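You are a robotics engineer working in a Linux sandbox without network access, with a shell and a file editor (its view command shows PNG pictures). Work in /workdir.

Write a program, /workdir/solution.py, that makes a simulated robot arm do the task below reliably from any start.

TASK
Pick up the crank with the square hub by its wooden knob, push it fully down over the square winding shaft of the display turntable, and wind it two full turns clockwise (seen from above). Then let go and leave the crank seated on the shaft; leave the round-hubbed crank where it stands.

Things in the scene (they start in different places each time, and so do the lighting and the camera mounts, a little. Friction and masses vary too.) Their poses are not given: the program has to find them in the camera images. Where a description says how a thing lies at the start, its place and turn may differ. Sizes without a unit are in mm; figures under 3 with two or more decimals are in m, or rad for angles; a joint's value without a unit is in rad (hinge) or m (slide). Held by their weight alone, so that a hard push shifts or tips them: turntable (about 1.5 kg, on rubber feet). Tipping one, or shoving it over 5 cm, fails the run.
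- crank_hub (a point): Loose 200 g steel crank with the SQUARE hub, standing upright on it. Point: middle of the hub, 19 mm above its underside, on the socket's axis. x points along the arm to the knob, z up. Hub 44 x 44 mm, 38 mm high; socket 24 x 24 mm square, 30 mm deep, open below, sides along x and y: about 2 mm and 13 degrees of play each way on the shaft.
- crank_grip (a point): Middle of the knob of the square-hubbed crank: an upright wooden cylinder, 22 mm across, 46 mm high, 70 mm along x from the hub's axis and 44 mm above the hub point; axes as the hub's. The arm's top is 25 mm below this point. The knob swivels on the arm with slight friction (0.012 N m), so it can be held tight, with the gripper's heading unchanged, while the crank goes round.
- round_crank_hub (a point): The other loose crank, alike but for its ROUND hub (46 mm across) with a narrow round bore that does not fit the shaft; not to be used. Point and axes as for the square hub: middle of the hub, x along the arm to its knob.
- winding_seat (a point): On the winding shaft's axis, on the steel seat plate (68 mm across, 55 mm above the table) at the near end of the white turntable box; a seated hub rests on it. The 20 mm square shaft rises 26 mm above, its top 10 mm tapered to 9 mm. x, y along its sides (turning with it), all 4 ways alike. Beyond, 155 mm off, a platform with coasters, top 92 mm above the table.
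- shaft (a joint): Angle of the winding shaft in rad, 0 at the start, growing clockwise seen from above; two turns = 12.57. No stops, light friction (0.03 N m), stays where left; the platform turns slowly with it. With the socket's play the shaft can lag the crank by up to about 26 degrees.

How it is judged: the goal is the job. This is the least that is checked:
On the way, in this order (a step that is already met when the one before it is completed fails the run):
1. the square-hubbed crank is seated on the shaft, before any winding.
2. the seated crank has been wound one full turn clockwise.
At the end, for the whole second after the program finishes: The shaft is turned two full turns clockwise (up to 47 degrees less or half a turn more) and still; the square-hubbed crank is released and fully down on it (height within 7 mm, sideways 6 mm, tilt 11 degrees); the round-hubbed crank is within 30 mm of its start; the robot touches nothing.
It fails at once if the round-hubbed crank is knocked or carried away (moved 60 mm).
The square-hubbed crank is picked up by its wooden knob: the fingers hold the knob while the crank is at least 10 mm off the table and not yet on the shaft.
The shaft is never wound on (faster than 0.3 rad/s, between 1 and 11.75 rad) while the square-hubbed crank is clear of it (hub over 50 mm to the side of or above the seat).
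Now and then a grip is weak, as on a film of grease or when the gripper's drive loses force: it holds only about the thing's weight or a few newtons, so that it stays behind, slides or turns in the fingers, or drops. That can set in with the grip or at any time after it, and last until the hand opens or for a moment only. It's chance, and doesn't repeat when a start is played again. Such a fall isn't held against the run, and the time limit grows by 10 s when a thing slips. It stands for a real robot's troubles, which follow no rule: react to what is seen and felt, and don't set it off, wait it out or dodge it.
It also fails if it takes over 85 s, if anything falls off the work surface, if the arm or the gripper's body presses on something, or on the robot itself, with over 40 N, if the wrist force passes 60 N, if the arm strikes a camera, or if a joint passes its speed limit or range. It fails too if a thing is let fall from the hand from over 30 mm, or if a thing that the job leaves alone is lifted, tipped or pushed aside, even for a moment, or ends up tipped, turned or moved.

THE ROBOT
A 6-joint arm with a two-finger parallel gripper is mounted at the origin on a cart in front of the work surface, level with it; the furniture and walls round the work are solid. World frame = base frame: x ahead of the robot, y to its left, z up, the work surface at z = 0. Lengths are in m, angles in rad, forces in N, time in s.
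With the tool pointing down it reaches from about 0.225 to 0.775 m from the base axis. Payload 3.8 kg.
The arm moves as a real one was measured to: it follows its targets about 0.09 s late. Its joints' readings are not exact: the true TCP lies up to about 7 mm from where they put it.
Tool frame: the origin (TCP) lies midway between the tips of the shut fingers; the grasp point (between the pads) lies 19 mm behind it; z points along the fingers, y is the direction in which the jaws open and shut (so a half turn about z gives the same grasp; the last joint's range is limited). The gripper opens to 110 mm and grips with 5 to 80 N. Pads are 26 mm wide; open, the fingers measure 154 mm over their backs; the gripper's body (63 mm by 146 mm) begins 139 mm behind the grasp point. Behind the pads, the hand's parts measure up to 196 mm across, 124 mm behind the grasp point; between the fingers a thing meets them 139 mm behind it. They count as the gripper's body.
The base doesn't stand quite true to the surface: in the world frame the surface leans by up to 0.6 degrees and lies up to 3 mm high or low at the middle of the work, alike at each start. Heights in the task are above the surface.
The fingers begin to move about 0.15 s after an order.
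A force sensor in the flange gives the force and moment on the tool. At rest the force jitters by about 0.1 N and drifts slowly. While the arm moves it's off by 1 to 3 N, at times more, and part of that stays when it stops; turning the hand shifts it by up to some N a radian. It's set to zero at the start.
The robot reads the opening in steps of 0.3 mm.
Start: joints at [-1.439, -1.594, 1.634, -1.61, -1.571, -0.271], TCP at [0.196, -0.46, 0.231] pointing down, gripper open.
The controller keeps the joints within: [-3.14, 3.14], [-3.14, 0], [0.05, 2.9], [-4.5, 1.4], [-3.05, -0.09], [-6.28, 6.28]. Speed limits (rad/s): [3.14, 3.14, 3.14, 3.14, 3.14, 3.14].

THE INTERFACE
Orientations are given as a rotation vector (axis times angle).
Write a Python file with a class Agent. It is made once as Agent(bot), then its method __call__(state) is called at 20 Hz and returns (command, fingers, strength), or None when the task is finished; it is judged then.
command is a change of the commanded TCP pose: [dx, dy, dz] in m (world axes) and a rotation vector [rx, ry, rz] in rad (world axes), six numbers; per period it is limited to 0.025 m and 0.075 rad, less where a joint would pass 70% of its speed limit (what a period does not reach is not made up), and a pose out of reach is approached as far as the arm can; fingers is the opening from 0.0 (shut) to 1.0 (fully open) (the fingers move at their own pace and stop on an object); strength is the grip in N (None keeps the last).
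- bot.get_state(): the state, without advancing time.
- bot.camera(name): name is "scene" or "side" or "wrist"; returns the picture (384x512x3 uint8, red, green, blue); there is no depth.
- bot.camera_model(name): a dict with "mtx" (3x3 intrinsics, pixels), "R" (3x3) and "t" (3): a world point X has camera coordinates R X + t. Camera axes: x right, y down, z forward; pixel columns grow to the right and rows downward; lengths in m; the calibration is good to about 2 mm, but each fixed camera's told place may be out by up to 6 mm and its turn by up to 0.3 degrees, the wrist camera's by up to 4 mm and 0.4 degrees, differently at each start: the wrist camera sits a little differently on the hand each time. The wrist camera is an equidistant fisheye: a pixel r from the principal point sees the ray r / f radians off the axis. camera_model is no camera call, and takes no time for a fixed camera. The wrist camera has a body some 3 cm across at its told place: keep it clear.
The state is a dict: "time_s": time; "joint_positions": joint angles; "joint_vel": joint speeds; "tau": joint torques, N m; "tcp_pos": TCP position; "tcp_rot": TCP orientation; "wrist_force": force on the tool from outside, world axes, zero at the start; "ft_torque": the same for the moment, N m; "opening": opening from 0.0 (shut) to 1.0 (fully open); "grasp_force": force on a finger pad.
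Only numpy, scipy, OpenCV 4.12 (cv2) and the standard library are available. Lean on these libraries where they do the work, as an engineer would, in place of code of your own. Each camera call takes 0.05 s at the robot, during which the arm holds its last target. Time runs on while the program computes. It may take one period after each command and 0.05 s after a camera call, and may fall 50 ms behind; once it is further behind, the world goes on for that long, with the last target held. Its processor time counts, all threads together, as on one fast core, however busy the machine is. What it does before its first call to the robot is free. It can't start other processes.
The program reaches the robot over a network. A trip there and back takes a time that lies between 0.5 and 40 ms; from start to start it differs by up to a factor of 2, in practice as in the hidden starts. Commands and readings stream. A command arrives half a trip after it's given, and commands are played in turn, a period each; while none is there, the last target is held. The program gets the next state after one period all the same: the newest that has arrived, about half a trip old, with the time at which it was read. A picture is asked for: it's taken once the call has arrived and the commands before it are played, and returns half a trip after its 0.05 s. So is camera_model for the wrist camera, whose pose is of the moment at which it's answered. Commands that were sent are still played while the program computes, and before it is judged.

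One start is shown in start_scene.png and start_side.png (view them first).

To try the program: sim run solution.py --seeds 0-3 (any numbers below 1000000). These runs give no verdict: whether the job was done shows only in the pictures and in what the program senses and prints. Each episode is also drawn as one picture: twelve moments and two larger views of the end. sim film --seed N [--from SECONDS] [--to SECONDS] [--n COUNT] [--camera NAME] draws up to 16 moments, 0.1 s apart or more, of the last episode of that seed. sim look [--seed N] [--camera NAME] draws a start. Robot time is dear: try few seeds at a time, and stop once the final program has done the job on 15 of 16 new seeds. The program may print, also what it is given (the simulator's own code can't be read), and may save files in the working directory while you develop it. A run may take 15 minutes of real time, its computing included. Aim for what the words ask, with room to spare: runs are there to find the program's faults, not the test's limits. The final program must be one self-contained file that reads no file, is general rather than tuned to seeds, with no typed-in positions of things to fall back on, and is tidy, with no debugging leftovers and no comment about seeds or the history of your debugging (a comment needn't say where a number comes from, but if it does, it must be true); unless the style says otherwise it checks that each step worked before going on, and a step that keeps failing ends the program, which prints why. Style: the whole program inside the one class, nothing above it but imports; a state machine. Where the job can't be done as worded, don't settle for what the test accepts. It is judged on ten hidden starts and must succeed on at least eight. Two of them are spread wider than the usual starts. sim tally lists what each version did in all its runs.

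```bash
cd /workdir; ls -la; sim --help; sim run --help; sim film --help; sim look --help; nproc; python3 -V
```

View /workdir/start_scene.png

View /workdir/start_side.png

```text
total 492
drwxr-xr-x  3 agent agent   4096 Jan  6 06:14 .
drwxr-xr-x 23 root  root    4096 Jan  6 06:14 ..
drwxr-xr-x  2 agent agent   4096 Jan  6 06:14 pics
-rw-r--r--  1 agent agent 230704 Jan  1  1970 start_scene.png
-rw-r--r--  1 agent agent 257206 Jan  1  1970 start_side.png
usage: sim [-h] {run,look,film,tally} ...

positional arguments:
  {run,look,film,tally}

options:
  -h, --help            show this help message and exit
usage: sim run [-h] [--seeds SEEDS] [--film] program

positional arguments:
  program

options:
  -h, --help     show this help message and exit
  --seeds SEEDS
  --film
usage: sim film [-h] [--seed SEED] [--from START] [--to STOP] [--n N]
                [--camera CAMERA]

options:
  -h, --help       show this help message and exit
  --seed SEED
  --from START
  --to STOP
  --n N
  --camera CAMERA
usage: sim look [-h] [--seed SEED] [--camera CAMERA]

options:
  -h, --help       show this help message and exit
  --seed SEED
  --camera CAMERA
4
Python 3.13.15
```

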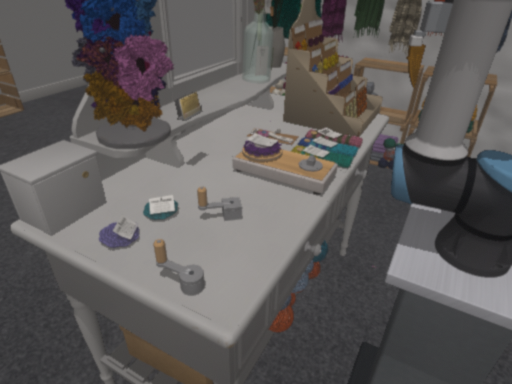

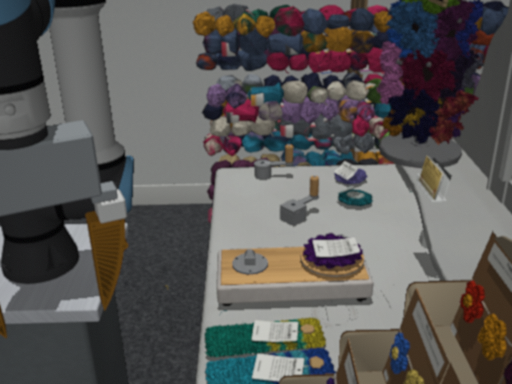

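```bash
cd /workdir; for s in 0 1 2 3 4 5; do sim look --seed $s; done; sim look --seed 0 --camera wrist; ls -la pics; sim tally; python3 -c "import cv2, scipy, numpy; print(cv2.__version__, scipy.__version__, numpy.__version__)"; pip list 2>/dev/null
```

```text
picture: /workdir/pics/look_1.png
picture: /workdir/pics/look_2.png
picture: /workdir/pics/look_3.png
picture: /workdir/pics/look_4.png
picture: /workdir/pics/look_5.png
picture: /workdir/pics/look_6.png
picture: /workdir/pics/look_7.png
total 1792
drwxr-xr-x 2 agent agent   4096 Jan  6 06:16 .
drwxr-xr-x 3 agent agent   4096 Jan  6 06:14 ..
-rw-r--r-- 1 agent agent 236035 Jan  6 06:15 look_1.png
-rw-r--r-- 1 agent agent 238404 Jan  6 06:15 look_2.png
-rw-r--r-- 1 agent agent 249747 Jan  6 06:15 look_3.png
-rw-r--r-- 1 agent agent 241365 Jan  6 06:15 look_4.png
-rw-r--r-- 1 agent agent 246599 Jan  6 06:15 look_5.png
-rw-r--r-- 1 agent agent 254056 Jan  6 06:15 look_6.png
-rw-r--r-- 1 agent agent 345108 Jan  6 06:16 look_7.png
no runs yet
4.12.0 1.16.1 2.3.5
```

```bash
cd /workdir; python3 -c "
import cv2,numpy as np
I=[cv2.imread(f'pics/look_{i}.png') for i in range(1,7)]
print(I[0].shape)
cv2.imwrite('m.png',np.vstack([np.hstack(I[:3]),np.hstack(I[3:])]))"
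```

View /workdir/m.png

View /workdir/pics/look_7.png

```text
(384, 512, 3)
```

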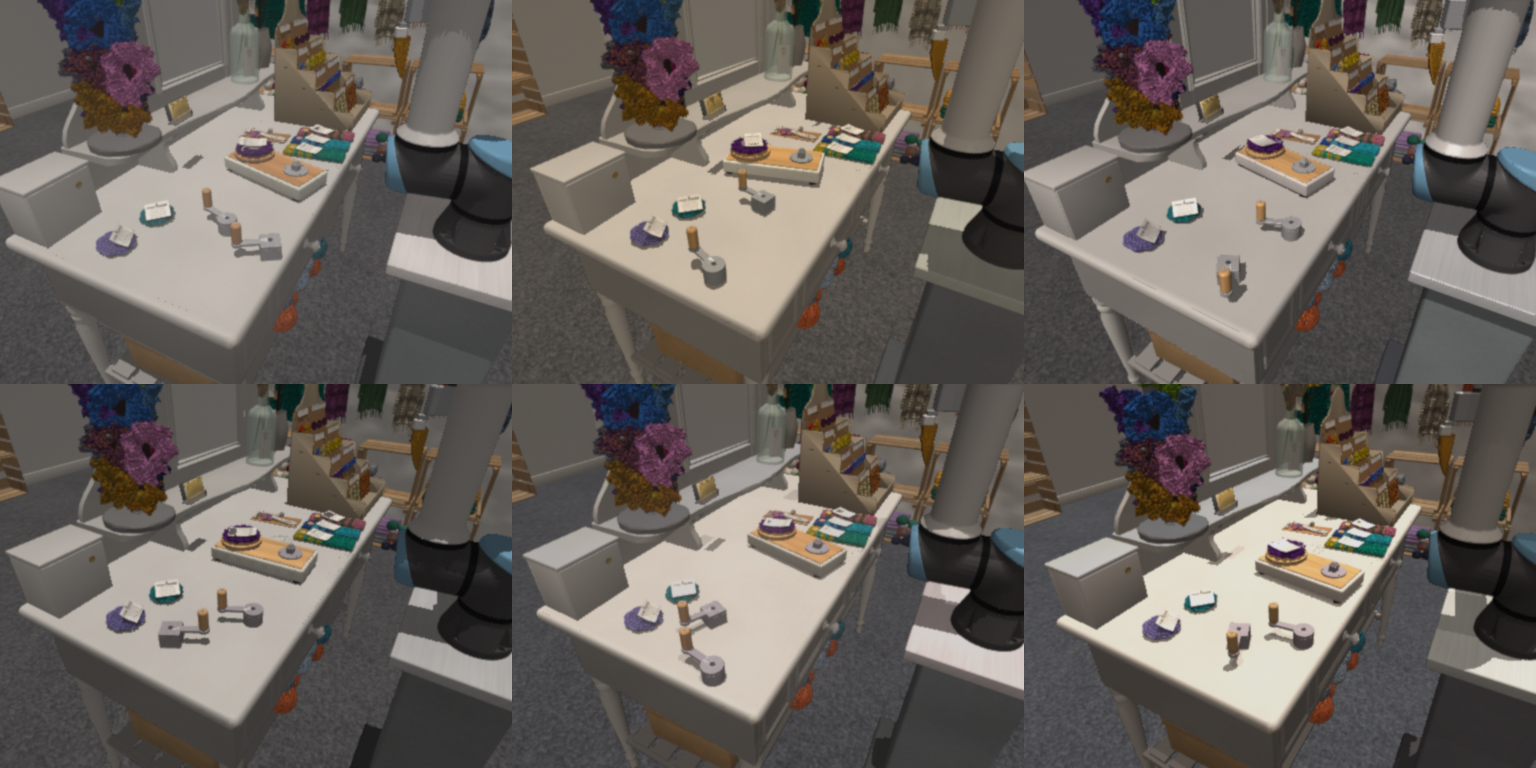

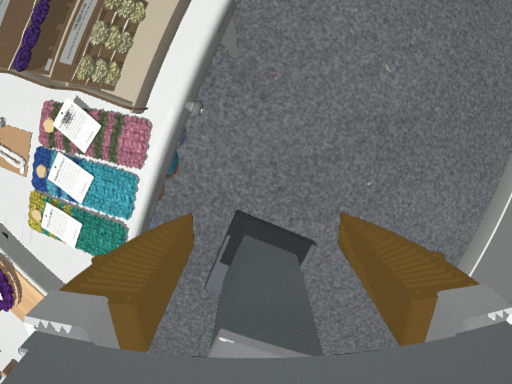

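```bash
cd /workdir; mkdir -p data; cat > probe0.py <<'E'
import numpy as np, cv2, pickle, time, os
from scipy.spatial.transform import Rotation as Rot
class Agent:
    def __init__(s, bot): s.bot=bot
    def __call__(s, st):
        np.set_printoptions(precision=4,suppress=True)
        d={'st':st}
        for n in ('scene','side','wrist'):
            d[n]=(s.bot.camera(n), s.bot.camera_model(n))
            m=d[n][1]; print(n,m, -np.array(m['R']).T@m['t'])
        print(st)
        Rt=Rot.from_rotvec(st['tcp_rot']).as_matrix()
        print(Rt)
        print('cam in tool',Rt.T@(-np.array(m['R']).T@m['t']-st['tcp_pos']), Rt.T@np.array(m['R']).T)
        pickle.dump(d,open('/workdir/data/p0_%d.pkl'%len(os.listdir('/workdir/data')),'wb'))
        return None
E
time sim run probe0.py --seeds 0-1; ls data pics
```

```text
seed 0: ran (1.45 s)
  peaks (forces smoothed over 0.04 s; joint_speed as a share of its limit): {'wrist_N': 0.02, 'joint_speed': 0.0}
  printed:
    scene {'mtx': array([[359.6121,   0.    , 255.4181],
           [  0.    , 359.6121, 194.3405],
           [  0.    ,   0.    ,   1.    ]]), 'R': array([[-0.8935, -0.4488, -0.0173],
           [-0.2282,  0.4869, -0.8431],
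           [ 0.3868, -0.7494, -0.5374]]), 't': array([0.4707, 0.0998, 0.8064])} [0.1314 0.7669 0.5257]
    side {'mtx': array([[584.0097,   0.    , 262.8026],
           [  0.    , 584.0097, 187.939 ],
           [  0.    ,   0.    ,   1.    ]]), 'R': array([[ 0.9989, -0.0414, -0.0224],
           [-0.0389, -0.4581, -0.888 ],
           [ 0.0265,  0.8879, -0.4592]]), 't': array([-0.4602,  0.1575,  1.2025])} [ 0.4339 -1.0146  0.6817]
    wrist {'mtx': array([[314.4052,   0.    , 256.4083],
           [  0.    , 314.4052, 193.5186],
           [  0.    ,   0.    ,   1.    ]]), 'R': array([[-0.92  , -0.3918, -0.    ],
           [-0.3809,  0.8943,  0.235 ],
           [-0.092 ,  0.2162, -0.972 ]]), 't': array([0.0066, 0.4557, 0.5754])} [ 0.2325 -0.5293  0.4522]
    {'time_s': 0.0, 'joint_positions': array([-1.4393, -1.5943,  1.6338, -1.6103, -1.5708, -0.2713]), 'joint_vel': array([ 0.001 , -0.0005, -0.0019, -0.0003, -0.0011, -0.0001]), 'tau': array([  0.1437, -23.8179, -24.5188,  -2.7849,   0.0087,   0.0022]), 'tcp_pos': array([ 0.196 , -0.46  ,  0.2311]), 'tcp_rot': array([-1.7321, -2.6209, -0.    ]), 'wrist_force': array([0., 0., 0.]), 'ft_torque': array([-0.    , -0.0007,  0.0004]), 'grasp_force': 0.0, 'opening': 0.9990045248868779}
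    [[-0.392  0.92  -0.   ]
     [ 0.92   0.392  0.   ]
     [ 0.     0.    -1.   ]]
    cam in tool [-0.0781  0.0064 -0.2211] [[ 0.0002  0.972   0.235 ]
     [-1.      0.0002  0.0001]
     [ 0.     -0.235   0.972 ]]
seed 1: ran (1.46 s)
  peaks (forces smoothed over 0.04 s; joint_speed as a share of its limit): {'wrist_N': 0.02, 'joint_speed': 0.0}
  printed:
    scene {'mtx': array([[359.6121,   0.    , 255.4181],
           [  0.    , 359.6121, 194.3405],
           [  0.    ,   0.    ,   1.    ]]), 'R': array([[-0.8683, -0.4961, -0.0002],
           [-0.2697,  0.4724, -0.8391],
           [ 0.4164, -0.7285, -0.5439]]), 't': array([0.5179, 0.112 , 0.798 ])} [0.1476 0.7853 0.5282]
    side {'mtx': array([[584.0097,   0.    , 262.8026],
           [  0.    , 584.0097, 187.939 ],
           [  0.    ,   0.    ,   1.    ]]), 'R': array([[ 0.9997, -0.023 , -0.012 ],
           [-0.0217, -0.488 , -0.8726],
           [ 0.0142,  0.8726, -0.4883]]), 't': array([-0.4661,  0.1323,  1.2186])} [ 0.4516 -1.0095  0.7049]
    wrist {'mtx': array([[314.4052,   0.    , 256.4083],
           [  0.    , 314.4052, 193.5186],
           [  0.    ,   0.    ,   1.    ]]), 'R': array([[-0.92  , -0.3918, -0.    ],
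           [-0.3809,  0.8943,  0.235 ],
           [-0.092 ,  0.2162, -0.972 ]]), 't': array([0.0066, 0.4557, 0.5754])} [ 0.2325 -0.5293  0.4522]
    {'time_s': 0.0, 'joint_positions': array([-1.4393, -1.5943,  1.6338, -1.6103, -1.5708, -0.2713]), 'joint_vel': array([-0.0002,  0.0003, -0.0017,  0.0004,  0.0023,  0.0015]), 'tau': array([  0.1449, -23.8251, -24.5161,  -2.7841,   0.0147,   0.0051]), 'tcp_pos': array([ 0.196 , -0.46  ,  0.2311]), 'tcp_rot': array([ 1.7322,  2.6209, -0.    ]), 'wrist_force': array([0., 0., 0.]), 'ft_torque': array([0.0076, 0.005 , 0.0029]), 'grasp_force': 0.0, 'opening': 0.9990045248868779}
    [[-0.392  0.92  -0.   ]
     [ 0.92   0.392 -0.   ]
     [-0.    -0.    -1.   ]]
    cam in tool [-0.0781  0.0064 -0.2211] [[ 0.0002  0.972   0.235 ]
     [-1.      0.0002  0.0001]
     [ 0.     -0.235   0.972 ]]
2 run
data:
p0_0.pkl
p0_1.pkl

pics:
look_1.png
look_2.png
look_3.png
look_4.png
look_5.png
look_6.png
look_7.png

real	0m6.940s
user	0m0.028s
sys	0m0.016s
```

```bash
cd /workdir; cat > ortho.py <<'E'
import numpy as np, cv2, pickle
def ortho(img,m,z,x0=0.1,x1=1.0,y0=-0.6,y1=0.7,r=0.0015):
    X,Y=np.meshgrid(np.arange(x0,x1,r),np.arange(y1,y0,-r))
    P=np.stack([X,Y,np.full_like(X,z)],-1)@m['R'].T+m['t']
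    u=P@m['mtx'].T; u=(u[...,:2]/u[...,2:]).astype(np.float32)
    o=cv2.remap(img,u[...,0],u[...,1],cv2.INTER_CUBIC)[...,::-1].copy()
    for x in np.arange(x0,x1,.1):
        c=int((x-x0)/r); cv2.line(o,(c,0),(c,o.shape[0]),(0,255,0),1); cv2.putText(o,'%.1f'%x,(c,12),0,.4,(0,0,255))
    for y in np.arange(y0,y1,.1):
        c=int((y1-y)/r); cv2.line(o,(0,c),(o.shape[1],c),(0,255,0),1); cv2.putText(o,'%.1f'%y,(0,c),0,.4,(0,0,255))
    return o
d=pickle.load(open('data/p0_0.pkl','rb'))
cv2.imwrite('m.png',np.hstack([ortho(*d['scene'],0),ortho(*d['side'],0)]))
E
python3 ortho.py; for s in 6 7 8 9 10 11 12 13 14 15 16 17; do sim look --seed $s --camera side; done >/dev/null;  python3 -c "
import cv2,numpy as np
I=[cv2.imread(f'pics/look_{i}.png')[80:340,130:480] for i in range(8,20)]
cv2.imwrite('m2.png',np.vstack([np.hstack(I[k:k+4]) for k in (0,4,8)]))"
```

View /workdir/m.png

View /workdir/m2.png

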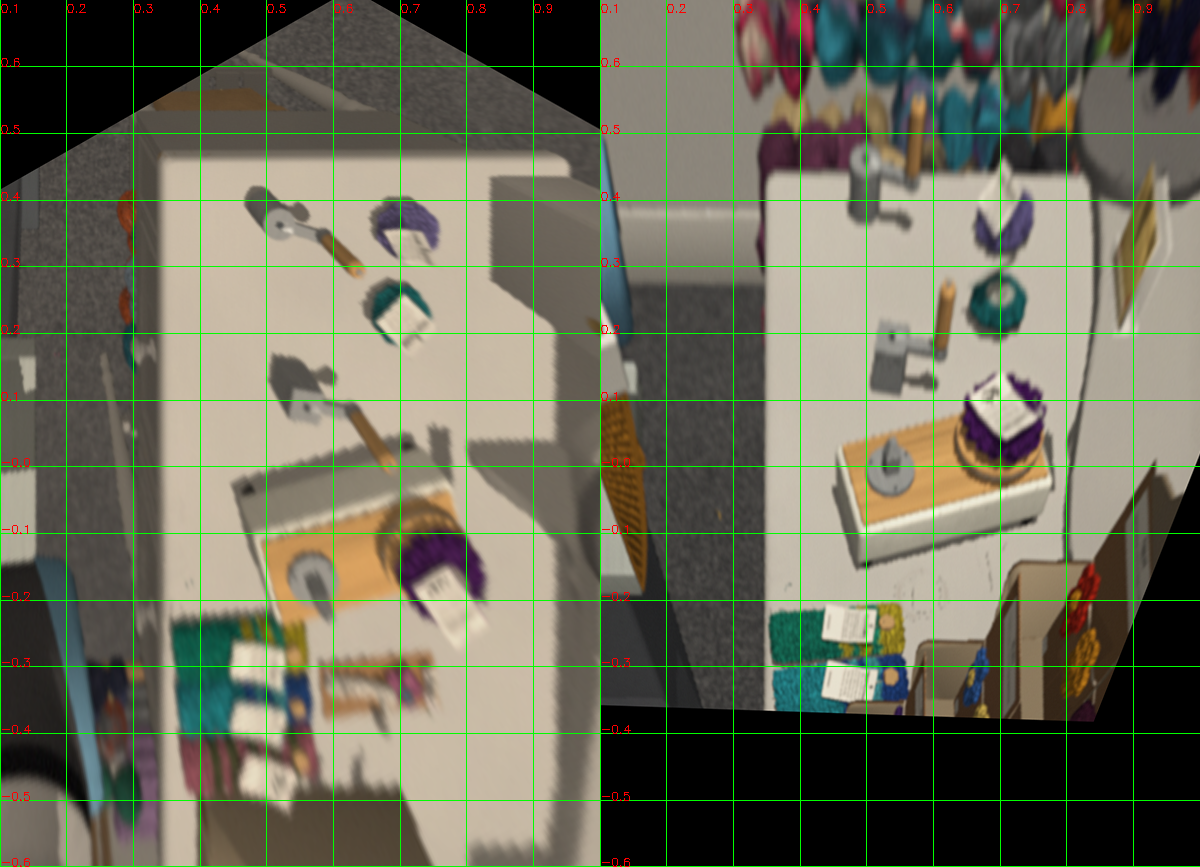

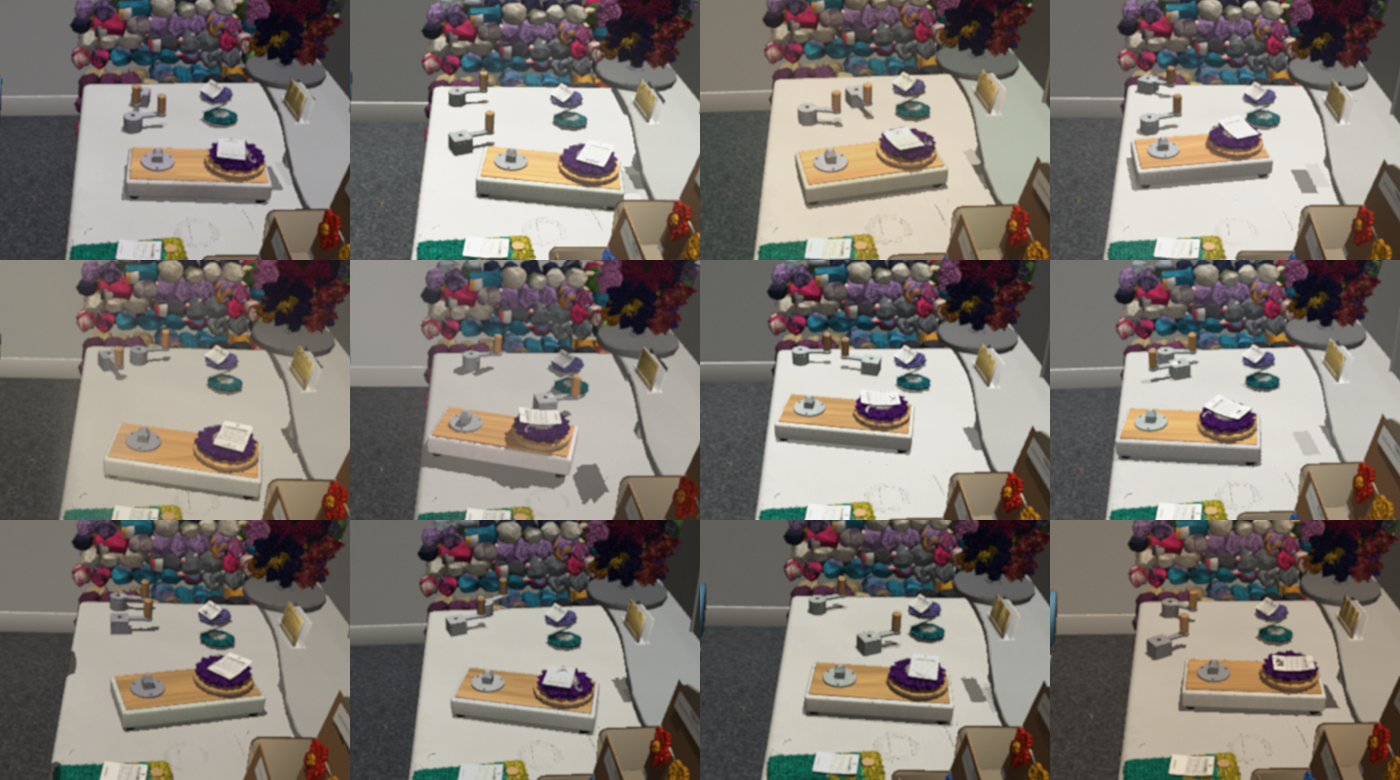

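```bash
cd /workdir; cat > probe1.py <<'E'
import numpy as np, cv2, pickle, time, os
from scipy.spatial.transform import Rotation as Rot
class Agent:
    def __init__(s, bot): s.bot=bot; s.g=s.main(); s.f=1.0; s.d=[]
    def __call__(s, st):
        s.st=st
        return next(s.g,None)
    def move(s,p,yaw,T):
        p=np.array(p); R=Rot.from_euler('z',yaw)*Rot.from_euler('x',np.pi)
        dp=p-s.p; dr=(R*s.R.inv()).as_rotvec(); n=int(T*20)
        u=np.linspace(0,1,n+1); u=(1-np.cos(np.pi*u))/2
        for k in np.diff(u): yield np.r_[dp*k,dr*k],s.f,40
        s.p,s.R=p,R
        for k in range(6): yield np.zeros(6),s.f,40
    def snap(s):
        s.d.append((s.bot.camera('wrist'),s.bot.camera_model('wrist'),s.st))
        print(s.st['time_s'],s.st['tcp_pos']-s.p,s.st['wrist_force'],s.st['joint_positions'])
    def main(s):
        np.set_printoptions(precision=4,suppress=True)
        s.p=np.array(s.st['tcp_pos']); s.R=Rot.from_rotvec(s.st['tcp_rot'])
        yield from s.move([.45,.15,.30],np.pi,2.6); s.snap()
        yield from s.move([.43,-.07,.13],np.pi,1.2); s.snap()
        yield from s.move([.43,.17,.12],np.pi,1.); s.snap()
        s.f=0.2
        yield from s.move([.43,.33,.12],np.pi,1.); s.snap()
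        s.f=0.0
        yield from s.move([.5,.2,.12],np.pi/2,2.); s.snap()
        pickle.dump(s.d,open('/workdir/data/p1_%d.pkl'%(time.time_ns()%10**9),'wb'))
E
time sim run probe1.py --seeds 0-3; python3 -c "
import cv2,numpy as np,pickle,glob
D=[pickle.load(open(f,'rb')) for f in sorted(glob.glob('data/p1_*'))]
cv2.imwrite('m.png',np.vstack([np.hstack([d[k][0] for k in (0,1,2,3)]) for d in D])[...,::-1])"
```

View /workdir/m.png

```text
seed 0: ran (10.86 s)
  peaks (forces smoothed over 0.04 s; joint_speed as a share of its limit): {'wrist_N': 1.74, 'joint_speed': 0.36}
  printed:
    2.9 [ 0. -0. -0.] [-6.2503 -2.8943 -0.3511] [ 0.0353 -1.6489  1.5092 -1.4311 -1.5708  0.0354]
    4.45 [-0. -0. -0.] [-6.2296 -2.2971 -0.3495] [-0.4741 -1.7149  2.0054 -1.8613 -1.5708 -0.474 ]
    5.8 [0. 0. 0.] [-6.5738 -2.7002 -0.3357] [ 0.0825 -1.6385  1.965  -1.8973 -1.5708  0.0824]
    7.1583 [ 0. -0. -0.] [-6.5983 -2.547   0.0357] [ 0.4048 -1.4455  1.7656 -1.891  -1.5708  0.4048]
    9.5083 [ 0. -0. -0.] [ 2.1721 -0.5101 -0.1352] [ 0.129  -1.4537  1.775  -1.8921 -1.5708  1.6998]
seed 1: ran (10.86 s)
  peaks (forces smoothed over 0.04 s; joint_speed as a share of its limit): {'wrist_N': 1.74, 'joint_speed': 0.36}
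  printed:
    2.9 [-0.  0. -0.] [ 1.394   4.495  -0.4101] [ 0.0354 -1.6489  1.5092 -1.431  -1.5708  0.0354]
    4.45 [-0. -0. -0.] [ 1.2629  4.6396 -0.0167] [-0.4741 -1.7149  2.0054 -1.8613 -1.5708 -0.474 ]
    5.8083 [-0.  0. -0.] [1.1461 4.2522 0.035 ] [ 0.0825 -1.6385  1.965  -1.8973 -1.5708  0.0824]
    7.1583 [-0.  0. -0.] [ 2.0999  4.3155 -0.2178] [ 0.4048 -1.4454  1.7656 -1.8909 -1.5708  0.4048]
    9.5083 [-0.  0. -0.] [-1.5986 -0.0217 -0.0212] [ 0.129  -1.4537  1.7751 -1.8921 -1.5708  1.6998]
seed 2: ran (10.87 s)
  peaks (forces smoothed over 0.04 s; joint_speed as a share of its limit): {'wrist_N': 1.75, 'joint_speed': 0.36}
  printed:
    2.9 [-0. -0. -0.] [-0.151   0.9744  0.1707] [ 0.0353 -1.6489  1.5092 -1.4311 -1.5708  0.0354]
    4.45 [-0. -0. -0.] [0.1608 1.7837 0.4873] [-0.4741 -1.7149  2.0054 -1.8613 -1.5708 -0.474 ]
    5.8083 [-0.  0.  0.] [-0.1968  1.2556  0.2388] [ 0.0825 -1.6386  1.965  -1.8973 -1.5708  0.0824]
    7.1583 [-0.  0. -0.] [-0.5879  1.2675  0.0051] [ 0.4048 -1.4455  1.7657 -1.891  -1.5708  0.4048]
    9.5083 [ 0. -0.  0.] [-0.3348 -0.6443  0.0219] [ 0.129  -1.4537  1.775  -1.8921 -1.5708  1.6998]
seed 3: ran (10.87 s)
  peaks (forces smoothed over 0.04 s; joint_speed as a share of its limit): {'wrist_N': 1.74, 'joint_speed': 0.36}
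  printed:
    2.9 [-0.  0. -0.] [-1.5548 -0.2564 -0.5366] [ 0.0354 -1.6489  1.5092 -1.4311 -1.5708  0.0354]
    4.45 [-0. -0. -0.] [-1.5712  0.1032 -0.1801] [-0.4741 -1.7149  2.0055 -1.8613 -1.5708 -0.474 ]
    5.8083 [-0.  0. -0.] [-1.0947 -0.2478 -0.3731] [ 0.0825 -1.6385  1.965  -1.8973 -1.5708  0.0825]
    7.1583 [-0. -0. -0.] [-1.559  -0.4257 -0.2568] [ 0.4048 -1.4454  1.7656 -1.8909 -1.5708  0.4048]
    9.5167 [-0.  0. -0.] [-0.2958 -0.3092 -0.6203] [ 0.129  -1.4537  1.775  -1.892  -1.5708  1.6998]
seed 0 drawn, picture: /workdir/pics/film_6_0.png
seed 1 drawn, picture: /workdir/pics/film_6_1.png
seed 2 drawn, picture: /workdir/pics/film_6_2.png
seed 3 drawn, picture: /workdir/pics/film_6_3.png
4 run

real	0m32.792s
user	0m0.031s
sys	0m0.023s
```

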